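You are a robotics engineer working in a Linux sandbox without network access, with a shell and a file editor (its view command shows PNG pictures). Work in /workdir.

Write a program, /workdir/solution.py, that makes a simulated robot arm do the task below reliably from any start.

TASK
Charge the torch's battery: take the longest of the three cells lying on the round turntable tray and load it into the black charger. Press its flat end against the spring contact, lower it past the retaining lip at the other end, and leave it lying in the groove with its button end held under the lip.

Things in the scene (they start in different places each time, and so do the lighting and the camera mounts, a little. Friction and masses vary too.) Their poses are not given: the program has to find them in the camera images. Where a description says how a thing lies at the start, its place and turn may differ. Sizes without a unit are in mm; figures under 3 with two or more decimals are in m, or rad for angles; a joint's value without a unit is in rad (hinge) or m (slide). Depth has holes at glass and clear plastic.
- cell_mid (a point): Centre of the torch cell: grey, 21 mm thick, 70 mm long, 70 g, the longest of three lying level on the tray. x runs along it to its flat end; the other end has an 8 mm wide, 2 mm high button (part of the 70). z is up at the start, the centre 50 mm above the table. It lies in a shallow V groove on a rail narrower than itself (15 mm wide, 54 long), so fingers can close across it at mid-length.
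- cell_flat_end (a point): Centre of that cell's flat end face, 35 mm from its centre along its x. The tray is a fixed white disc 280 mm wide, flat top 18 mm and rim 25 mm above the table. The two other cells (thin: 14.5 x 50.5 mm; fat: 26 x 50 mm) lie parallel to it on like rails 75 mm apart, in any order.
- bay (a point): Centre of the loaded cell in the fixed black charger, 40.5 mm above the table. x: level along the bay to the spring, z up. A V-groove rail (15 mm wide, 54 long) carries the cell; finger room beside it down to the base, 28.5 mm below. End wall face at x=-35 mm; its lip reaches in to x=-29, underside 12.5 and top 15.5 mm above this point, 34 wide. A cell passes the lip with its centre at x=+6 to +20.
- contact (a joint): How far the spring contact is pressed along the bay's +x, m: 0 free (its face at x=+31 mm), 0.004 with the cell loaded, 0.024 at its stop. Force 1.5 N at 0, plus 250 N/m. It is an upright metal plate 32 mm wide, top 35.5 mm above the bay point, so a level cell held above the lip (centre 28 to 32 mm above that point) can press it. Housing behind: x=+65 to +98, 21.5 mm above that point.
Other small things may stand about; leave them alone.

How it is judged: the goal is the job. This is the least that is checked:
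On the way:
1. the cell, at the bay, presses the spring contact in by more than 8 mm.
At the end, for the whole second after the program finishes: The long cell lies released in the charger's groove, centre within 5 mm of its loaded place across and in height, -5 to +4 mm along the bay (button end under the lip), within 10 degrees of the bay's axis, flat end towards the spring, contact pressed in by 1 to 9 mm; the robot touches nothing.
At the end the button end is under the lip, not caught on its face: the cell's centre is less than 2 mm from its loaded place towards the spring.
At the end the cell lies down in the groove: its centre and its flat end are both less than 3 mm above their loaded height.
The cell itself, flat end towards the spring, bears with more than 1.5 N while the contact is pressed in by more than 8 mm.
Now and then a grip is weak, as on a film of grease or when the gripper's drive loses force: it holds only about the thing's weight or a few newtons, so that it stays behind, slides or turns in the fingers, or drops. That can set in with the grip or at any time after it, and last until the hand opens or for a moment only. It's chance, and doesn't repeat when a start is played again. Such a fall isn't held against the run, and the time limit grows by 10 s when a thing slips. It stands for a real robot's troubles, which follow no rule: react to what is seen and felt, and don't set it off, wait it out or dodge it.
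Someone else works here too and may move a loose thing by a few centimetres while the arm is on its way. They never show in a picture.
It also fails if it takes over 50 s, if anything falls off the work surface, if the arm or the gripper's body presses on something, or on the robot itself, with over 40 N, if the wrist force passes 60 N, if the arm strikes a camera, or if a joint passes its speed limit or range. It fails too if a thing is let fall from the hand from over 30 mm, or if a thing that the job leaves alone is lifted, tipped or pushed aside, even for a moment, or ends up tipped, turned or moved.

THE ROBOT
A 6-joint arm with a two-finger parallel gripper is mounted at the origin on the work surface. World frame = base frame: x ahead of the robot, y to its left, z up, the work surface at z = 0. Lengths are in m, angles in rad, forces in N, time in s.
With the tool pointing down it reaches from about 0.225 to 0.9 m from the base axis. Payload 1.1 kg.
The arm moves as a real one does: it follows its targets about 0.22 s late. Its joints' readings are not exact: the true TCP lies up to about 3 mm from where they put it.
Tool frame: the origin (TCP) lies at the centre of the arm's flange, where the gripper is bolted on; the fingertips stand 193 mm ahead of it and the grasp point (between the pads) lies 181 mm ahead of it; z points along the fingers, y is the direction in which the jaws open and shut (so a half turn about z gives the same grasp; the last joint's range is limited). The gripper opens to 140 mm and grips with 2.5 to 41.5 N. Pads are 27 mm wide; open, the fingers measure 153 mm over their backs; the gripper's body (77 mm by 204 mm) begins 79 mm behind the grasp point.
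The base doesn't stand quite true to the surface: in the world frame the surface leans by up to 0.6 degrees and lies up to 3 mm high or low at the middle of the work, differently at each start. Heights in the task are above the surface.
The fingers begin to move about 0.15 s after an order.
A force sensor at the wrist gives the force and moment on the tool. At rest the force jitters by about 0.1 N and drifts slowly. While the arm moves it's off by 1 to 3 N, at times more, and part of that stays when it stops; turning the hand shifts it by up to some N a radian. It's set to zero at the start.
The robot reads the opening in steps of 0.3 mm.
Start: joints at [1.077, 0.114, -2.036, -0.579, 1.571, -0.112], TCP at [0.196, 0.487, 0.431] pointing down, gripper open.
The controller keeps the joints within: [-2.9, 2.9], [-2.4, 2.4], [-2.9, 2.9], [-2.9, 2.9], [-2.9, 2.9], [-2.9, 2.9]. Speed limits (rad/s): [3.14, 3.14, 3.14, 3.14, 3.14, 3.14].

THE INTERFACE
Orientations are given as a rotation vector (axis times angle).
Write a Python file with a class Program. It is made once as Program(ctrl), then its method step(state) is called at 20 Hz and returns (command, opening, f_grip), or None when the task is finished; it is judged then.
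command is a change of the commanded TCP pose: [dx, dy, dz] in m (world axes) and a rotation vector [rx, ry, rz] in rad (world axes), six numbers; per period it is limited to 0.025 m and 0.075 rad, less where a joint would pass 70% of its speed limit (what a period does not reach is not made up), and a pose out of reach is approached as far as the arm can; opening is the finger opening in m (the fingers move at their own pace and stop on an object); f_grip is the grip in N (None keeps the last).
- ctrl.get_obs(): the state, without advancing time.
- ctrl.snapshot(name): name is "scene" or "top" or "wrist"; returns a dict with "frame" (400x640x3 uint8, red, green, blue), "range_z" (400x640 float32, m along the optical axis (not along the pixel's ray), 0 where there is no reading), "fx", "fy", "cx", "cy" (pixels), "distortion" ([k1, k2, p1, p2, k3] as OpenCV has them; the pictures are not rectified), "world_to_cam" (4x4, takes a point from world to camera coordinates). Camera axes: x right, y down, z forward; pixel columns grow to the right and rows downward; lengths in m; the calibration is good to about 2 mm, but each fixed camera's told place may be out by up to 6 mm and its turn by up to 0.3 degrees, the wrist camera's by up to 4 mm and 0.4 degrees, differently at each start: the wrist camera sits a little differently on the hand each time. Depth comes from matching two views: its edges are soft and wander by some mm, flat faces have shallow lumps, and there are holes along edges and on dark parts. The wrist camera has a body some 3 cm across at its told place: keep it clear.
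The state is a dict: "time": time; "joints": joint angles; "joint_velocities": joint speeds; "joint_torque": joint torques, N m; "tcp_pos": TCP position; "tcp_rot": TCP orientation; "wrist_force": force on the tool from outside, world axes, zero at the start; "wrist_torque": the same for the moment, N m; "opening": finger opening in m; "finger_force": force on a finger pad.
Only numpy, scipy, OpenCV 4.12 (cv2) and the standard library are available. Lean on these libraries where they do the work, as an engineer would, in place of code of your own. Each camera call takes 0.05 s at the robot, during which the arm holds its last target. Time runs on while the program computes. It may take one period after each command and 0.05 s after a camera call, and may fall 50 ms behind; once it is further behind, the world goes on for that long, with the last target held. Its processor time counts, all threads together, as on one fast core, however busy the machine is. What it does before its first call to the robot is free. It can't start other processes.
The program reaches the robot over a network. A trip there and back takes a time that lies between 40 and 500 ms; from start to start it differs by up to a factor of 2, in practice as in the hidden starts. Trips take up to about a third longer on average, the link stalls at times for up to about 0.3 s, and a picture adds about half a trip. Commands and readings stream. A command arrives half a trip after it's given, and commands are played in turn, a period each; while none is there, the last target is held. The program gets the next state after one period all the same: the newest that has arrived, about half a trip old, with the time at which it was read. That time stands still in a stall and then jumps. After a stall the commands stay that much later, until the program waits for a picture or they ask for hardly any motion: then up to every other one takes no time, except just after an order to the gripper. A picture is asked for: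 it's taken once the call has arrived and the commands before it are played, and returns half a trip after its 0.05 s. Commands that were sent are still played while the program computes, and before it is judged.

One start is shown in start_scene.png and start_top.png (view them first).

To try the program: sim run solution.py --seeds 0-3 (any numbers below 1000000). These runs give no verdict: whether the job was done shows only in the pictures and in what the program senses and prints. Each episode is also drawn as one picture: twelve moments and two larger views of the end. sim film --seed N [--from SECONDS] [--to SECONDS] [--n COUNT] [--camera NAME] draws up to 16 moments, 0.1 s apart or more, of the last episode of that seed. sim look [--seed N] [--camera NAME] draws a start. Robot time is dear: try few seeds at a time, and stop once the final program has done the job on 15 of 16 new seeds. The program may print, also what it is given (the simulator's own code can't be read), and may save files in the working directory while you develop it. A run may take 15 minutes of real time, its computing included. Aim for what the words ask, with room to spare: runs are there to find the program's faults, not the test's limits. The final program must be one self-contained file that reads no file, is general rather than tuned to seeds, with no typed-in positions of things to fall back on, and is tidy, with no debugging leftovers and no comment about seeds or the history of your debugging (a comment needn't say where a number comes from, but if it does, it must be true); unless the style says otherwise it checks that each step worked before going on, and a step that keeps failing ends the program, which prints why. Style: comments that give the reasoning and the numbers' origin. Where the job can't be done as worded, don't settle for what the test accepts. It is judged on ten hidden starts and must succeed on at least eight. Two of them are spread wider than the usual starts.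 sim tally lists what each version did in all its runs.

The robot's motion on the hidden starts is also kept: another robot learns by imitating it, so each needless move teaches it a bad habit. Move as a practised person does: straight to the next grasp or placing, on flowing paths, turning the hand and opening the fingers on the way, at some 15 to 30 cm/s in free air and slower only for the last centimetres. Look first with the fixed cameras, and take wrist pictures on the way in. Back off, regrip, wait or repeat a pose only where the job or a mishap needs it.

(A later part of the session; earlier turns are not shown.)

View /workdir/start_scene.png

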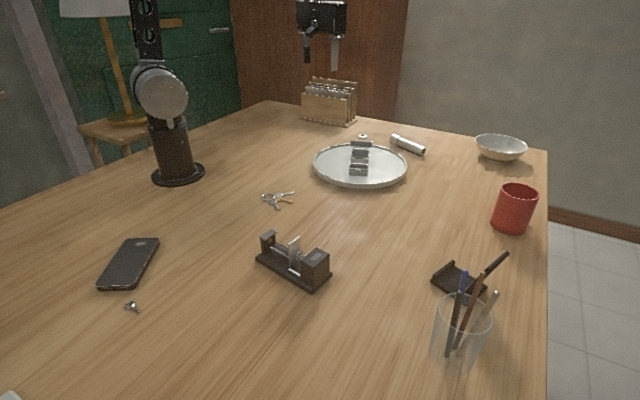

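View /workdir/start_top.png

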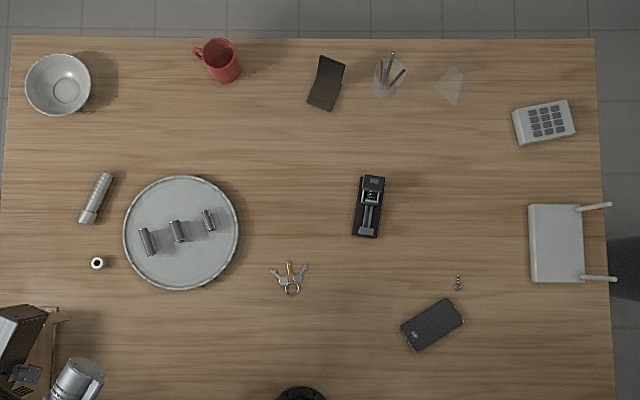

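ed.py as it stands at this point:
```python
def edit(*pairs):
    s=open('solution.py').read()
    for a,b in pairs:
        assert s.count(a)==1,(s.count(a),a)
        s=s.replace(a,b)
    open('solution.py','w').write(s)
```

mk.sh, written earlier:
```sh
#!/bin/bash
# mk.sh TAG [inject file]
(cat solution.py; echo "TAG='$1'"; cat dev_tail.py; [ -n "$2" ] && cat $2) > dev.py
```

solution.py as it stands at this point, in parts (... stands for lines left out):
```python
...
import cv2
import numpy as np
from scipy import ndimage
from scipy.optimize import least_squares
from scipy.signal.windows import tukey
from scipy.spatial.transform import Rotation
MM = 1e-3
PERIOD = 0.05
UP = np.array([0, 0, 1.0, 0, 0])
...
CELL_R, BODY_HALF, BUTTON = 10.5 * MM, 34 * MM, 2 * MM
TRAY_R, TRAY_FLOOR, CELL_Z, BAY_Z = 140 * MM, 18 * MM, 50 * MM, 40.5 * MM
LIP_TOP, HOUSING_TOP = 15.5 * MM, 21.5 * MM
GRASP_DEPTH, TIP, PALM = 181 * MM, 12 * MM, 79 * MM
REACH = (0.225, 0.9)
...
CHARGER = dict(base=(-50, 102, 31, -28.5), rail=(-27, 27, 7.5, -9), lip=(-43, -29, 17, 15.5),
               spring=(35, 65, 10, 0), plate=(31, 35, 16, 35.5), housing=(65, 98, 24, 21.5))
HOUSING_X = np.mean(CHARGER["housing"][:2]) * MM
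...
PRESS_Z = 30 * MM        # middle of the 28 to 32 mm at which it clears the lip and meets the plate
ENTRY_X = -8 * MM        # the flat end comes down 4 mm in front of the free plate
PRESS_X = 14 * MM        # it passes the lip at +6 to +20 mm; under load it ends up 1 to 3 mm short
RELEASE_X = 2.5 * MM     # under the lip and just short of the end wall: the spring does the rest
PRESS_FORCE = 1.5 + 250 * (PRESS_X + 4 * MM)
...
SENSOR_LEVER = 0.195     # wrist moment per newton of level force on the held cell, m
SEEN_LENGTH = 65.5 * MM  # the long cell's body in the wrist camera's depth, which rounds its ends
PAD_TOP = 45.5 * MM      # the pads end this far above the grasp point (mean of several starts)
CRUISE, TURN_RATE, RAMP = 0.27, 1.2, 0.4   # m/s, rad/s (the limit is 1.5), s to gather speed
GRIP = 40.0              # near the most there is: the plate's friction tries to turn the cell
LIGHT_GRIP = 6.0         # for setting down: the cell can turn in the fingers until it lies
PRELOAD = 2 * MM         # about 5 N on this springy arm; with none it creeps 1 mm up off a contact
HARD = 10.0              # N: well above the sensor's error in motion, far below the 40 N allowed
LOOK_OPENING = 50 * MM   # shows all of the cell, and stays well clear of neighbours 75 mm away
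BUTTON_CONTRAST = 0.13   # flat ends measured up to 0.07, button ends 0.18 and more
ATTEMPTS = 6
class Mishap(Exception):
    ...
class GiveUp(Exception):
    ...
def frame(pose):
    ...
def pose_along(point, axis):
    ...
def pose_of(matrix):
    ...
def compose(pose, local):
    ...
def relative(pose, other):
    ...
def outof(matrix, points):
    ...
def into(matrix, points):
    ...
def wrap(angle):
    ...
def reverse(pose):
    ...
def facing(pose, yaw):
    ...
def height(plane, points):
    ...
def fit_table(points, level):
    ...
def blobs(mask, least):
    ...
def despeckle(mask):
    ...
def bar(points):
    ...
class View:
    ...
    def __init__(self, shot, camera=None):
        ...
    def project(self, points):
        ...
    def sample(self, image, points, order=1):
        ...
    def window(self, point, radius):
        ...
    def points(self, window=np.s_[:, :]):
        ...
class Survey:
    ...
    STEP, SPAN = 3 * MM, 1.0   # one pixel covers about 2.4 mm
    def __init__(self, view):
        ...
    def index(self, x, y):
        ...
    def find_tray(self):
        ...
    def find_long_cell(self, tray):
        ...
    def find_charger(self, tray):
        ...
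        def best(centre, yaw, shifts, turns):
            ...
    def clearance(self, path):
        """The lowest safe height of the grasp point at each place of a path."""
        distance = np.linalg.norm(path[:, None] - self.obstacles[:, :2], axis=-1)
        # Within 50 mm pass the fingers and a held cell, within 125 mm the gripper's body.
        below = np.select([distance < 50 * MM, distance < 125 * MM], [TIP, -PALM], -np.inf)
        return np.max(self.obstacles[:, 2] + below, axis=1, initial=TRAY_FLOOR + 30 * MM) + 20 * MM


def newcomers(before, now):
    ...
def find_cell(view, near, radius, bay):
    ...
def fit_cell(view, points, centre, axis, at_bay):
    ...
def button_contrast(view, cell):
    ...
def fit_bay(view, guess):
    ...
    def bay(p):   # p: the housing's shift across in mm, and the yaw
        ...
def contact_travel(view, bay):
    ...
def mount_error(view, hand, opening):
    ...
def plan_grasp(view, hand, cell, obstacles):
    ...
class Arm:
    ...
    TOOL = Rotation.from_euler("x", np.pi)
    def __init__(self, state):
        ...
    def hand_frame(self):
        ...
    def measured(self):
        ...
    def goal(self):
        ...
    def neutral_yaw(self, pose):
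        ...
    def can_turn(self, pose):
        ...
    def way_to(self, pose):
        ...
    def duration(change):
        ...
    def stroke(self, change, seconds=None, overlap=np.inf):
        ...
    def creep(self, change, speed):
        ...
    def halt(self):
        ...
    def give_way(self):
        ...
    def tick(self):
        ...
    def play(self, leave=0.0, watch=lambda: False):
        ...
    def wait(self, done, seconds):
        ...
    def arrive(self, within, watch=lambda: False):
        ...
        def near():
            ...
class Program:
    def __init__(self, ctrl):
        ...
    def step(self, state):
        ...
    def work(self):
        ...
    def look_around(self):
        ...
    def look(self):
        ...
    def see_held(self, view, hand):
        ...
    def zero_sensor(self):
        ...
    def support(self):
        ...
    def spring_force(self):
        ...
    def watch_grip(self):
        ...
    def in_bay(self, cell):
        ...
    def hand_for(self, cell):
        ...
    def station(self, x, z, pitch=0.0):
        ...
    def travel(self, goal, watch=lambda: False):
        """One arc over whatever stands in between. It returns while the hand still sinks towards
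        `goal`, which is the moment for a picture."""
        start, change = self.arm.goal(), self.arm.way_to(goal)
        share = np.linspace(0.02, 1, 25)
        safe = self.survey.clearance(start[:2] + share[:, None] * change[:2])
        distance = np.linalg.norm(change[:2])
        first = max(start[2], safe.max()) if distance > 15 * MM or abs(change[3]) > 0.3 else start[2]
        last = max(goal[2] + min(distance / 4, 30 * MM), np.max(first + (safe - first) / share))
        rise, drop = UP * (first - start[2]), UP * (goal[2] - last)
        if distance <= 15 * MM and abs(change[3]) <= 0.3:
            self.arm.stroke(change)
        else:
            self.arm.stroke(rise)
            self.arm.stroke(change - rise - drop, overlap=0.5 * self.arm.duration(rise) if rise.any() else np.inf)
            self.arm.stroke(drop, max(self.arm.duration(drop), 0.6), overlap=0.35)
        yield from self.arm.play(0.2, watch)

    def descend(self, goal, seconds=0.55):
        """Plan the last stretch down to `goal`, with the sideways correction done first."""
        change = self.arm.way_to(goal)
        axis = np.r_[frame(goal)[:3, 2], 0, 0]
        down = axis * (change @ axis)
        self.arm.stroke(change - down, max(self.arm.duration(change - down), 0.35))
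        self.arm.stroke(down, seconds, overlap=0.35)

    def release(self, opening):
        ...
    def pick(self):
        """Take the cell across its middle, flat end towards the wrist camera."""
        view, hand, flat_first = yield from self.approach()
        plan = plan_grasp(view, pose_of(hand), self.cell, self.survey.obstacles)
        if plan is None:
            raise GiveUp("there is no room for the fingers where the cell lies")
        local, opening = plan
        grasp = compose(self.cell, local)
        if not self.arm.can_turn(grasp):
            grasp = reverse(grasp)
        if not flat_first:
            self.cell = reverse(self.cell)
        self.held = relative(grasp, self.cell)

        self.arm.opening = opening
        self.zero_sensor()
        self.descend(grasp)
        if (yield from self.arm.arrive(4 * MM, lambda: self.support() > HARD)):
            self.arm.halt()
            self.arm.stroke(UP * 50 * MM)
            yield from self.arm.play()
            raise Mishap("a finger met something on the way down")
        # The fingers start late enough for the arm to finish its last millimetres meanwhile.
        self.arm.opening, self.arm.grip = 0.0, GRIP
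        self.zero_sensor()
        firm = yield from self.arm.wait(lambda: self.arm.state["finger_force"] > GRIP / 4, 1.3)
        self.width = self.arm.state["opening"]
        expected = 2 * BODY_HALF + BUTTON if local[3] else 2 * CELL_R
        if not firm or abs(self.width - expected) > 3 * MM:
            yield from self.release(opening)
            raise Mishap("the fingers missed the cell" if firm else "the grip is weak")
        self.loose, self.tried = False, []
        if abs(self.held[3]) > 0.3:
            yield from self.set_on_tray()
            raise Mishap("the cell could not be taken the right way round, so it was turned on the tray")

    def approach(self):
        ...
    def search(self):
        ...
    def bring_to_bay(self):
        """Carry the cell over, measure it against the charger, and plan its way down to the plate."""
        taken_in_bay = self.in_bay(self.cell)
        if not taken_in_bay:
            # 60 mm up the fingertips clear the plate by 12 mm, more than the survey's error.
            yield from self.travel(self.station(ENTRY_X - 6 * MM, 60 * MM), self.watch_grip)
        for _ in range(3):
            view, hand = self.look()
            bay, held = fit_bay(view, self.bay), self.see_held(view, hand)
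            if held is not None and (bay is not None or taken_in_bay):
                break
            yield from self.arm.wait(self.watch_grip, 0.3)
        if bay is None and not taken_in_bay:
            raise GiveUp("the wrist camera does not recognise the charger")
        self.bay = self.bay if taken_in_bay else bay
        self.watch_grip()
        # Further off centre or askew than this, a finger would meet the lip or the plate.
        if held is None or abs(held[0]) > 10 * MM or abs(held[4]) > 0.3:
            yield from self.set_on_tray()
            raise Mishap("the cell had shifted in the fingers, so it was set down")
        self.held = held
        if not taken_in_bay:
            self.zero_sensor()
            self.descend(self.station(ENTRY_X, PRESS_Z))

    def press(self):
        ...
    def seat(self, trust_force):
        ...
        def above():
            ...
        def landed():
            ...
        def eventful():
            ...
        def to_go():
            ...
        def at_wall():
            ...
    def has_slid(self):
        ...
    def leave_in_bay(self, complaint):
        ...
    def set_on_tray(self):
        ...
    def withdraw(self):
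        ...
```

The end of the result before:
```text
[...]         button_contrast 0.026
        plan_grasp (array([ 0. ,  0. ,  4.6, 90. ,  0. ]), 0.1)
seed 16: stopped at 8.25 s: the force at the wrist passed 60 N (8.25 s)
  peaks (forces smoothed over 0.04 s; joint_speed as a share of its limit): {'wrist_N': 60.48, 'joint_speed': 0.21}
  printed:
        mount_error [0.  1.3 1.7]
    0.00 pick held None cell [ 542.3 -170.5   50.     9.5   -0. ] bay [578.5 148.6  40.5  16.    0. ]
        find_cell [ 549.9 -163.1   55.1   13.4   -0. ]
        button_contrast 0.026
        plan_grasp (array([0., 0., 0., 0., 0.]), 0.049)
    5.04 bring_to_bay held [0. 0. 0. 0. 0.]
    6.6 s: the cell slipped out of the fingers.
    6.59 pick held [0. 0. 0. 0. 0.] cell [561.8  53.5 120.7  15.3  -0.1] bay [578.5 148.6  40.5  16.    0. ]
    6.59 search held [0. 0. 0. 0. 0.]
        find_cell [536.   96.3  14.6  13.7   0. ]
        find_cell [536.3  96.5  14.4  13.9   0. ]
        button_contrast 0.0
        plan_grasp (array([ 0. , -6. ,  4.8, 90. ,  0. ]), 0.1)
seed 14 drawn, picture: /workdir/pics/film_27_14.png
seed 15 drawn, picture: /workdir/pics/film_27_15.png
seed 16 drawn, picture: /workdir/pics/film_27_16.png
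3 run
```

```bash
cd /workdir; sim film --seed 15 --from 5.6 --to 7.1 --n 12 --camera wrist; sim film --seed 16 --from 6.6 --to 8.3 --n 12 --camera scene; ls -t pics | head -3
```

View /workdir/pics/film_27_15.png

View /workdir/pics/film_27_16.png

```text
picture: /workdir/pics/part_0_15.png
picture: /workdir/pics/part_1_16.png
part_1_16.png
part_0_15.png
film_27_16.png
```

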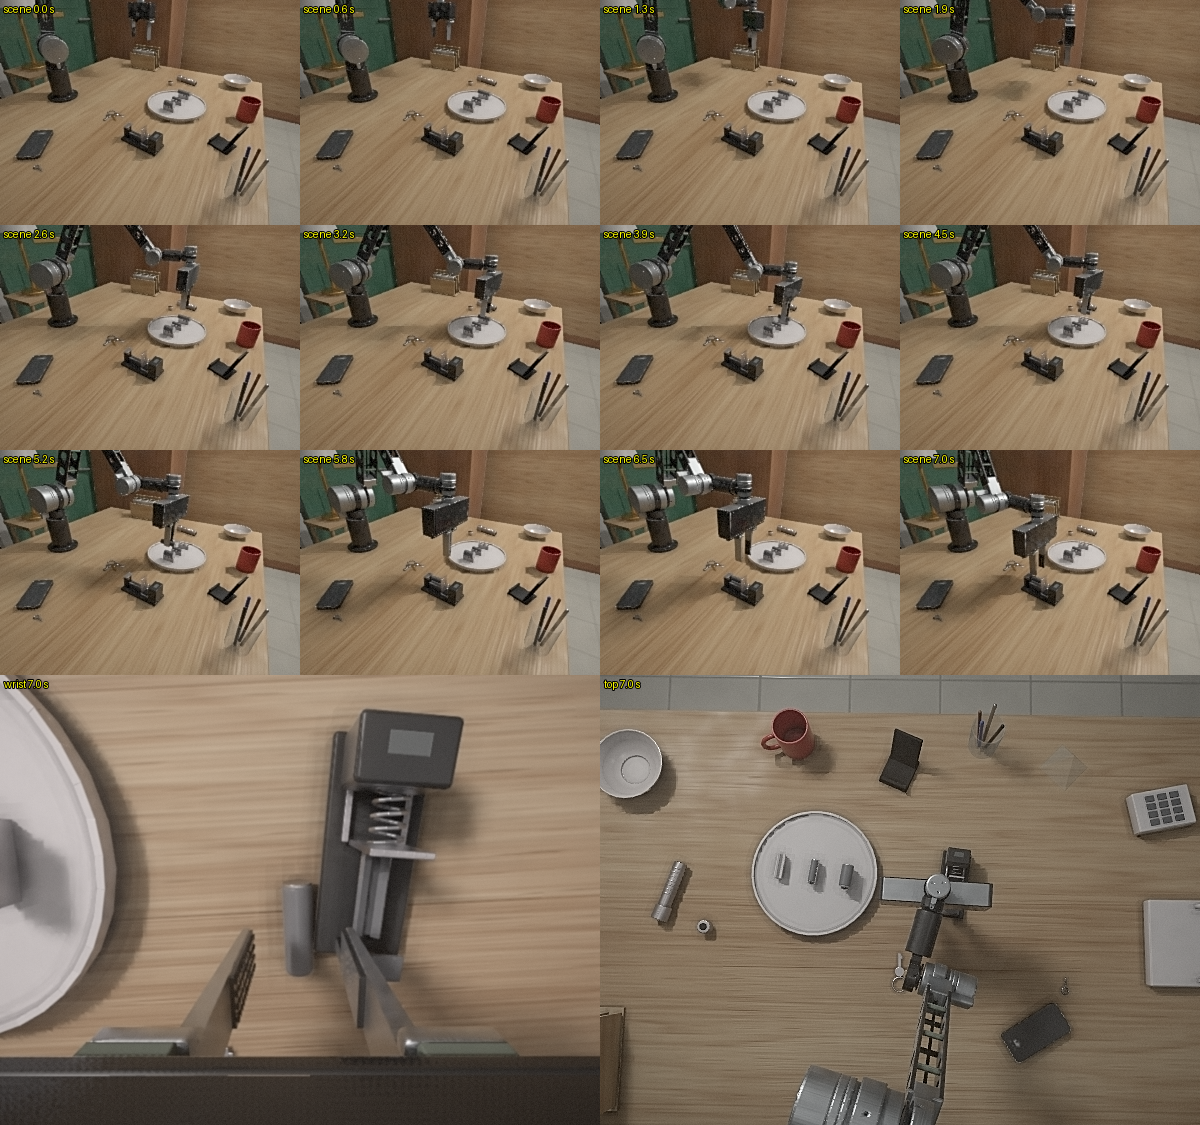

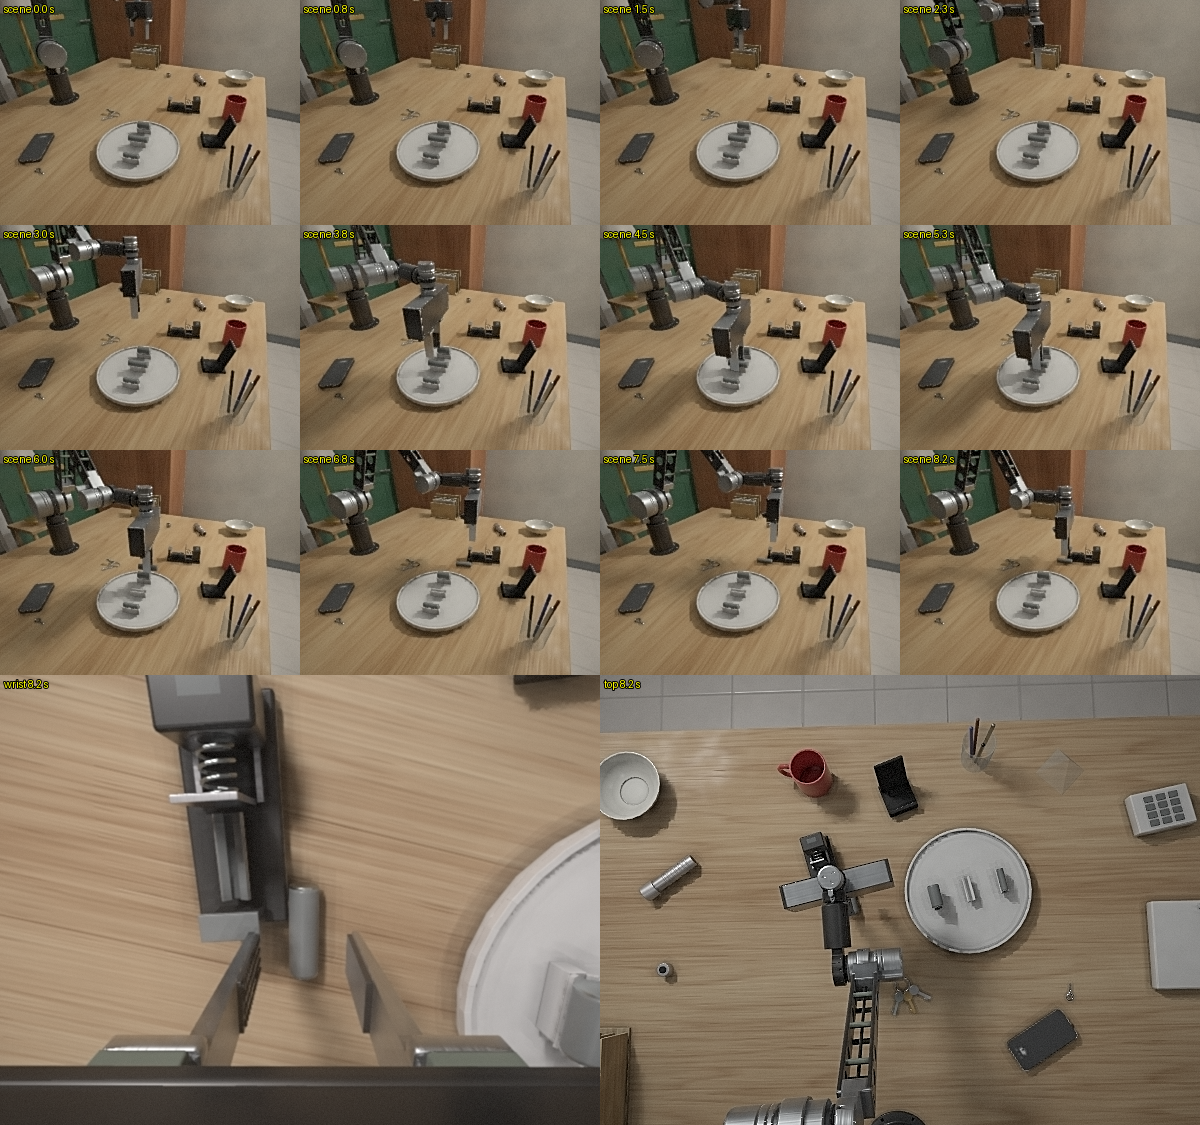

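```bash
cd /workdir; python3 - <<'E'
from ed import edit
edit(
('''        """One arc over whatever stands in between. It returns while the hand still sinks towards
        `goal`, which is the moment for a picture."""
        start, change = self.arm.goal(), self.arm.way_to(goal)
        share = np.linspace(0.02, 1, 25)
        safe = self.survey.clearance(start[:2] + share[:, None] * change[:2])
        distance = np.linalg.norm(change[:2])
        first = max(start[2], safe.max()) if distance > 15 * MM or abs(change[3]) > 0.3 else start[2]
        last = max(goal[2] + min(distance / 4, 30 * MM), np.max(first + (safe - first) / share))
        rise, drop = UP * (first - start[2]), UP * (goal[2] - last)
        if distance <= 15 * MM and abs(change[3]) <= 0.3:
            self.arm.stroke(change)
        else:
            self.arm.stroke(rise)
            self.arm.stroke(change - rise - drop, overlap=0.5 * self.arm.duration(rise) if rise.any() else np.inf)
            self.arm.stroke(drop, max(self.arm.duration(drop), 0.6), overlap=0.35)
        yield from self.arm.play(0.2, watch)
''','''        """One arc over whatever stands in between, to `goal` or as near above it as is safe. It returns
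        while the hand is still sinking, which is the moment for a picture."""
        arm, start = self.arm, self.arm.goal()
        share = np.linspace(0.02, 1, 25)
        safe = self.survey.clearance(start[:2] + share[:, None] * (goal - start)[:2])
        end = max(goal[2], safe[-1])
        change = arm.way_to(np.r_[goal[:2], end, goal[3:]])
        # The middle part is a straight line from height `first` to `last` that clears everything.
        first = max(start[2], safe.max())
        last = max(end + min(np.linalg.norm(change[:2]) / 4, 30 * MM), np.max(first + (safe - first) / share))
        rise, drop = UP * (first - start[2]), UP * (end - last)
        arm.stroke(rise)
        arm.stroke(change - rise - drop, overlap=0.5 * arm.duration(rise) if rise.any() else np.inf)
        arm.stroke(drop, max(arm.duration(drop), 0.6) if drop[2] < -5 * MM else 0.3, overlap=0.35)
        yield from arm.play(0.2, watch)
'''),
("Within 50 mm pass","Within 65 mm pass"),("distance < 50 * MM","distance < 65 * MM"),
("        self.descend(grasp)\n","        self.descend(grasp, 1.1 if self.loose else 0.55)   # a fallen cell leaves the tips only 2 mm\n"),
("def descend(self, goal, seconds=0.55):","def descend(self, goal, seconds):"),
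("self.descend(self.station(ENTRY_X, PRESS_Z))","self.descend(self.station(ENTRY_X, PRESS_Z), 0.55)"),
("self.arm.stroke(down, seconds, overlap=0.35)","self.arm.stroke(down, max(seconds, self.arm.duration(down)), overlap=0.35)"),
)
E
./mk.sh d i.py; sim run dev.py --seeds 15-17
```

```text
seed 15: ran (27.64 s, 0.07 s of it while the program computed)
  peaks (forces smoothed over 0.04 s; joint_speed as a share of its limit): {'wrist_N': 11.91, 'joint_speed': 0.52}
  printed:
        mount_error [0.  4.4 2.1]
    0.00 pick held None cell [574.8 254.4  50.    0.6  -0. ] bay [ 523.2 -131.    40.5   -5.     0. ]
        find_cell [576.4 253.2  51.5  -7.9   0.9]
        button_contrast 0.0
        plan_grasp (array([0., 0., 0., 0., 0.]), 0.049)
    3.89 bring_to_bay held [ 0.  0.  0. -0. -0.]
    5.6 s: the cell slipped out of the fingers.
    5.59 pick held [ 0.  0.  0. -0. -0.] cell [532.6  -4.6 119.5  -6.    0.3] bay [ 523.2 -131.    40.5   -5.     0. ]
    5.59 search held [ 0.  0.  0. -0. -0.]
        find_cell None
        newcomers []
        newcomers [array([500.8, -92.4,  19.1, 137.1,   0. ])]
        find_cell [514.3 -84.2   9.3  -6.3  -0.2]
        find_cell [514.7 -84.7   9.2  -6.1   0.2]
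        button_contrast 0.047
        plan_grasp (array([ 0. ,  6. ,  4.8, 90. ,  0. ]), 0.1)
    11.72 set_on_tray held [ -6.    0.   -4.8 -90.    0.2]
    16.1 s: the cell could not be taken the right way round, so it was turned on the tray.
    16.11 pick held [ -6.    0.   -4.8 -90.    0. ] cell [486.  181.2  29.3 -89.4   0. ] bay [ 523.2 -131.    40.5   -5.     0. ]
        find_cell [485.9 179.1  29.1  89.8  -0.7]
        button_contrast 0.126
        plan_grasp (array([0. , 0. , 5.1, 0. , 0. ]), 0.049)
    19.34 bring_to_bay held [ 0.   0.  -5.1  0.  -0. ]
        fit_bay [ 519.4 -128.5   38.6   -5.8    0.2]
        find_cell [ 509.6 -118.6  122.1   -8.4    0. ]
    21.34 press held [ 0.5 -0.6 -5.6  0.   0.1]
    22.68 seat held [ 0.5 -0.6 -5.6  0.   0.1]
    25.28 withdraw held [ 0.5 -0.6 -5.6  0.   0.1]
        find_cell [ 519.3 -128.6   38.9   -6.6   -0.2]
        contact_travel 5.1
    The cell is loaded.
    final cell in bay [-0.1 -0.2  0.3 -0.8 -0.3]
    /workdir/data/d_566_181.pkl
seed 16: ran (16.47 s)
  peaks (forces smoothed over 0.04 s; joint_speed as a share of its limit): {'wrist_N': 10.12, 'joint_speed': 0.21}
  printed:
        mount_error [0.  1.3 1.7]
    0.00 pick held None cell [ 542.3 -170.5   50.     9.5   -0. ] bay [578.5 148.6  40.5  16.    0. ]
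        find_cell [ 549.9 -163.    55.1   13.8    0.1]
        button_contrast 0.025
        plan_grasp (array([0., 0., 0., 0., 0.]), 0.049)
    5.04 bring_to_bay held [-0.  0.  0. -0. -0.]
    6.6 s: the cell slipped out of the fingers.
    6.59 pick held [-0.  0.  0. -0. -0.] cell [561.8  53.5 120.7  15.4  -0.1] bay [578.5 148.6  40.5  16.    0. ]
    6.59 search held [-0.  0.  0. -0. -0.]
        find_cell [534.9  95.9  14.6  14.5  -0. ]
        find_cell [534.4  95.8  14.6  14.8   0.2]
        button_contrast 0.0
        plan_grasp (array([-6. ,  0. ,  4.6,  0. ,  0. ]), 0.049)
    9.67 bring_to_bay held [ 6.   0.  -4.6 -0.   0. ]
        fit_bay [577.  153.4  44.   16.8   0.1]
        find_cell [560.7 134.2 105.8  15.8  -0.3]
    10.67 press held [ 5.3 -0.5 -6.3  0.   0. ]
    12.03 seat held [ 5.3 -0.5 -6.3  0.   0. ]
    14.03 withdraw held [ 5.3 -0.5 -6.3  0.   0. ]
        find_cell [576.6 153.   44.4  17.2   0.1]
        contact_travel 4.9
    The cell is loaded.
    final cell in bay [-0.5 -0.3  0.4  0.3 -0. ]
    /workdir/data/d_548_-168.pkl
seed 17: ran (15.72 s)
  peaks (forces smoothed over 0.04 s; joint_speed as a share of its limit): {'wrist_N': 11.63, 'joint_speed': 0.19}
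  printed:
        mount_error [0.  1.3 2. ]
    0.00 pick held None cell [549.3 251.7  50.   -7.5  -0. ] bay [ 520.3 -197.3   40.5    4.     0. ]
        find_cell [558.7 250.1  54.9  -4.5  -0.3]
        button_contrast 0.006
        plan_grasp (array([0., 0., 0., 0., 0.]), 0.049)
    3.74 bring_to_bay held [ 0. -0.  0. -0.  0.]
    5.6 s: the cell slipped out of the fingers.
    5.59 pick held [ 0. -0.  0. -0.  0.] cell [526.5 -46.7 122.    1.1  -0.4] bay [ 520.3 -197.3   40.5    4.     0. ]
    5.59 search held [ 0. -0.  0. -0.  0.]
        find_cell None
        newcomers []
        newcomers [array([ 534.2, -118. ,   10.5,  178.5,    0. ])]
        find_cell [ 531.1 -131.5   12.2    0.4   -0.4]
        find_cell [ 533.  -132.7   12.3    0.5   -0.1]
        button_contrast 0.085
        plan_grasp (array([0. , 0. , 5.3, 0. , 0. ]), 0.049)
    8.88 bring_to_bay held [-0.   0.  -5.3  0.   0. ]
        fit_bay [ 530.  -198.5   41.6    6.    -0.4]
        find_cell [ 509.9 -189.7  108.5    2.9   -0.6]
    9.98 press held [-1.6 -0.6 -6.7 -0.  -0.3]
    11.32 seat held [-1.6 -0.6 -6.7 -0.  -0.3]
    13.37 withdraw held [-1.6 -0.6 -6.7 -0.  -0.3]
        find_cell [ 528.  -198.9   41.8    5.7   -0.1]
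        contact_travel 4.6
    The cell is loaded.
    final cell in bay [-2.  -0.2  0.2 -0.4  0.2]
    /workdir/data/d_554_260.pkl
seed 15 drawn, picture: /workdir/pics/film_30_15.png
seed 16 drawn, picture: /workdir/pics/film_30_16.png
seed 17 drawn, picture: /workdir/pics/film_30_17.png
3 run
```

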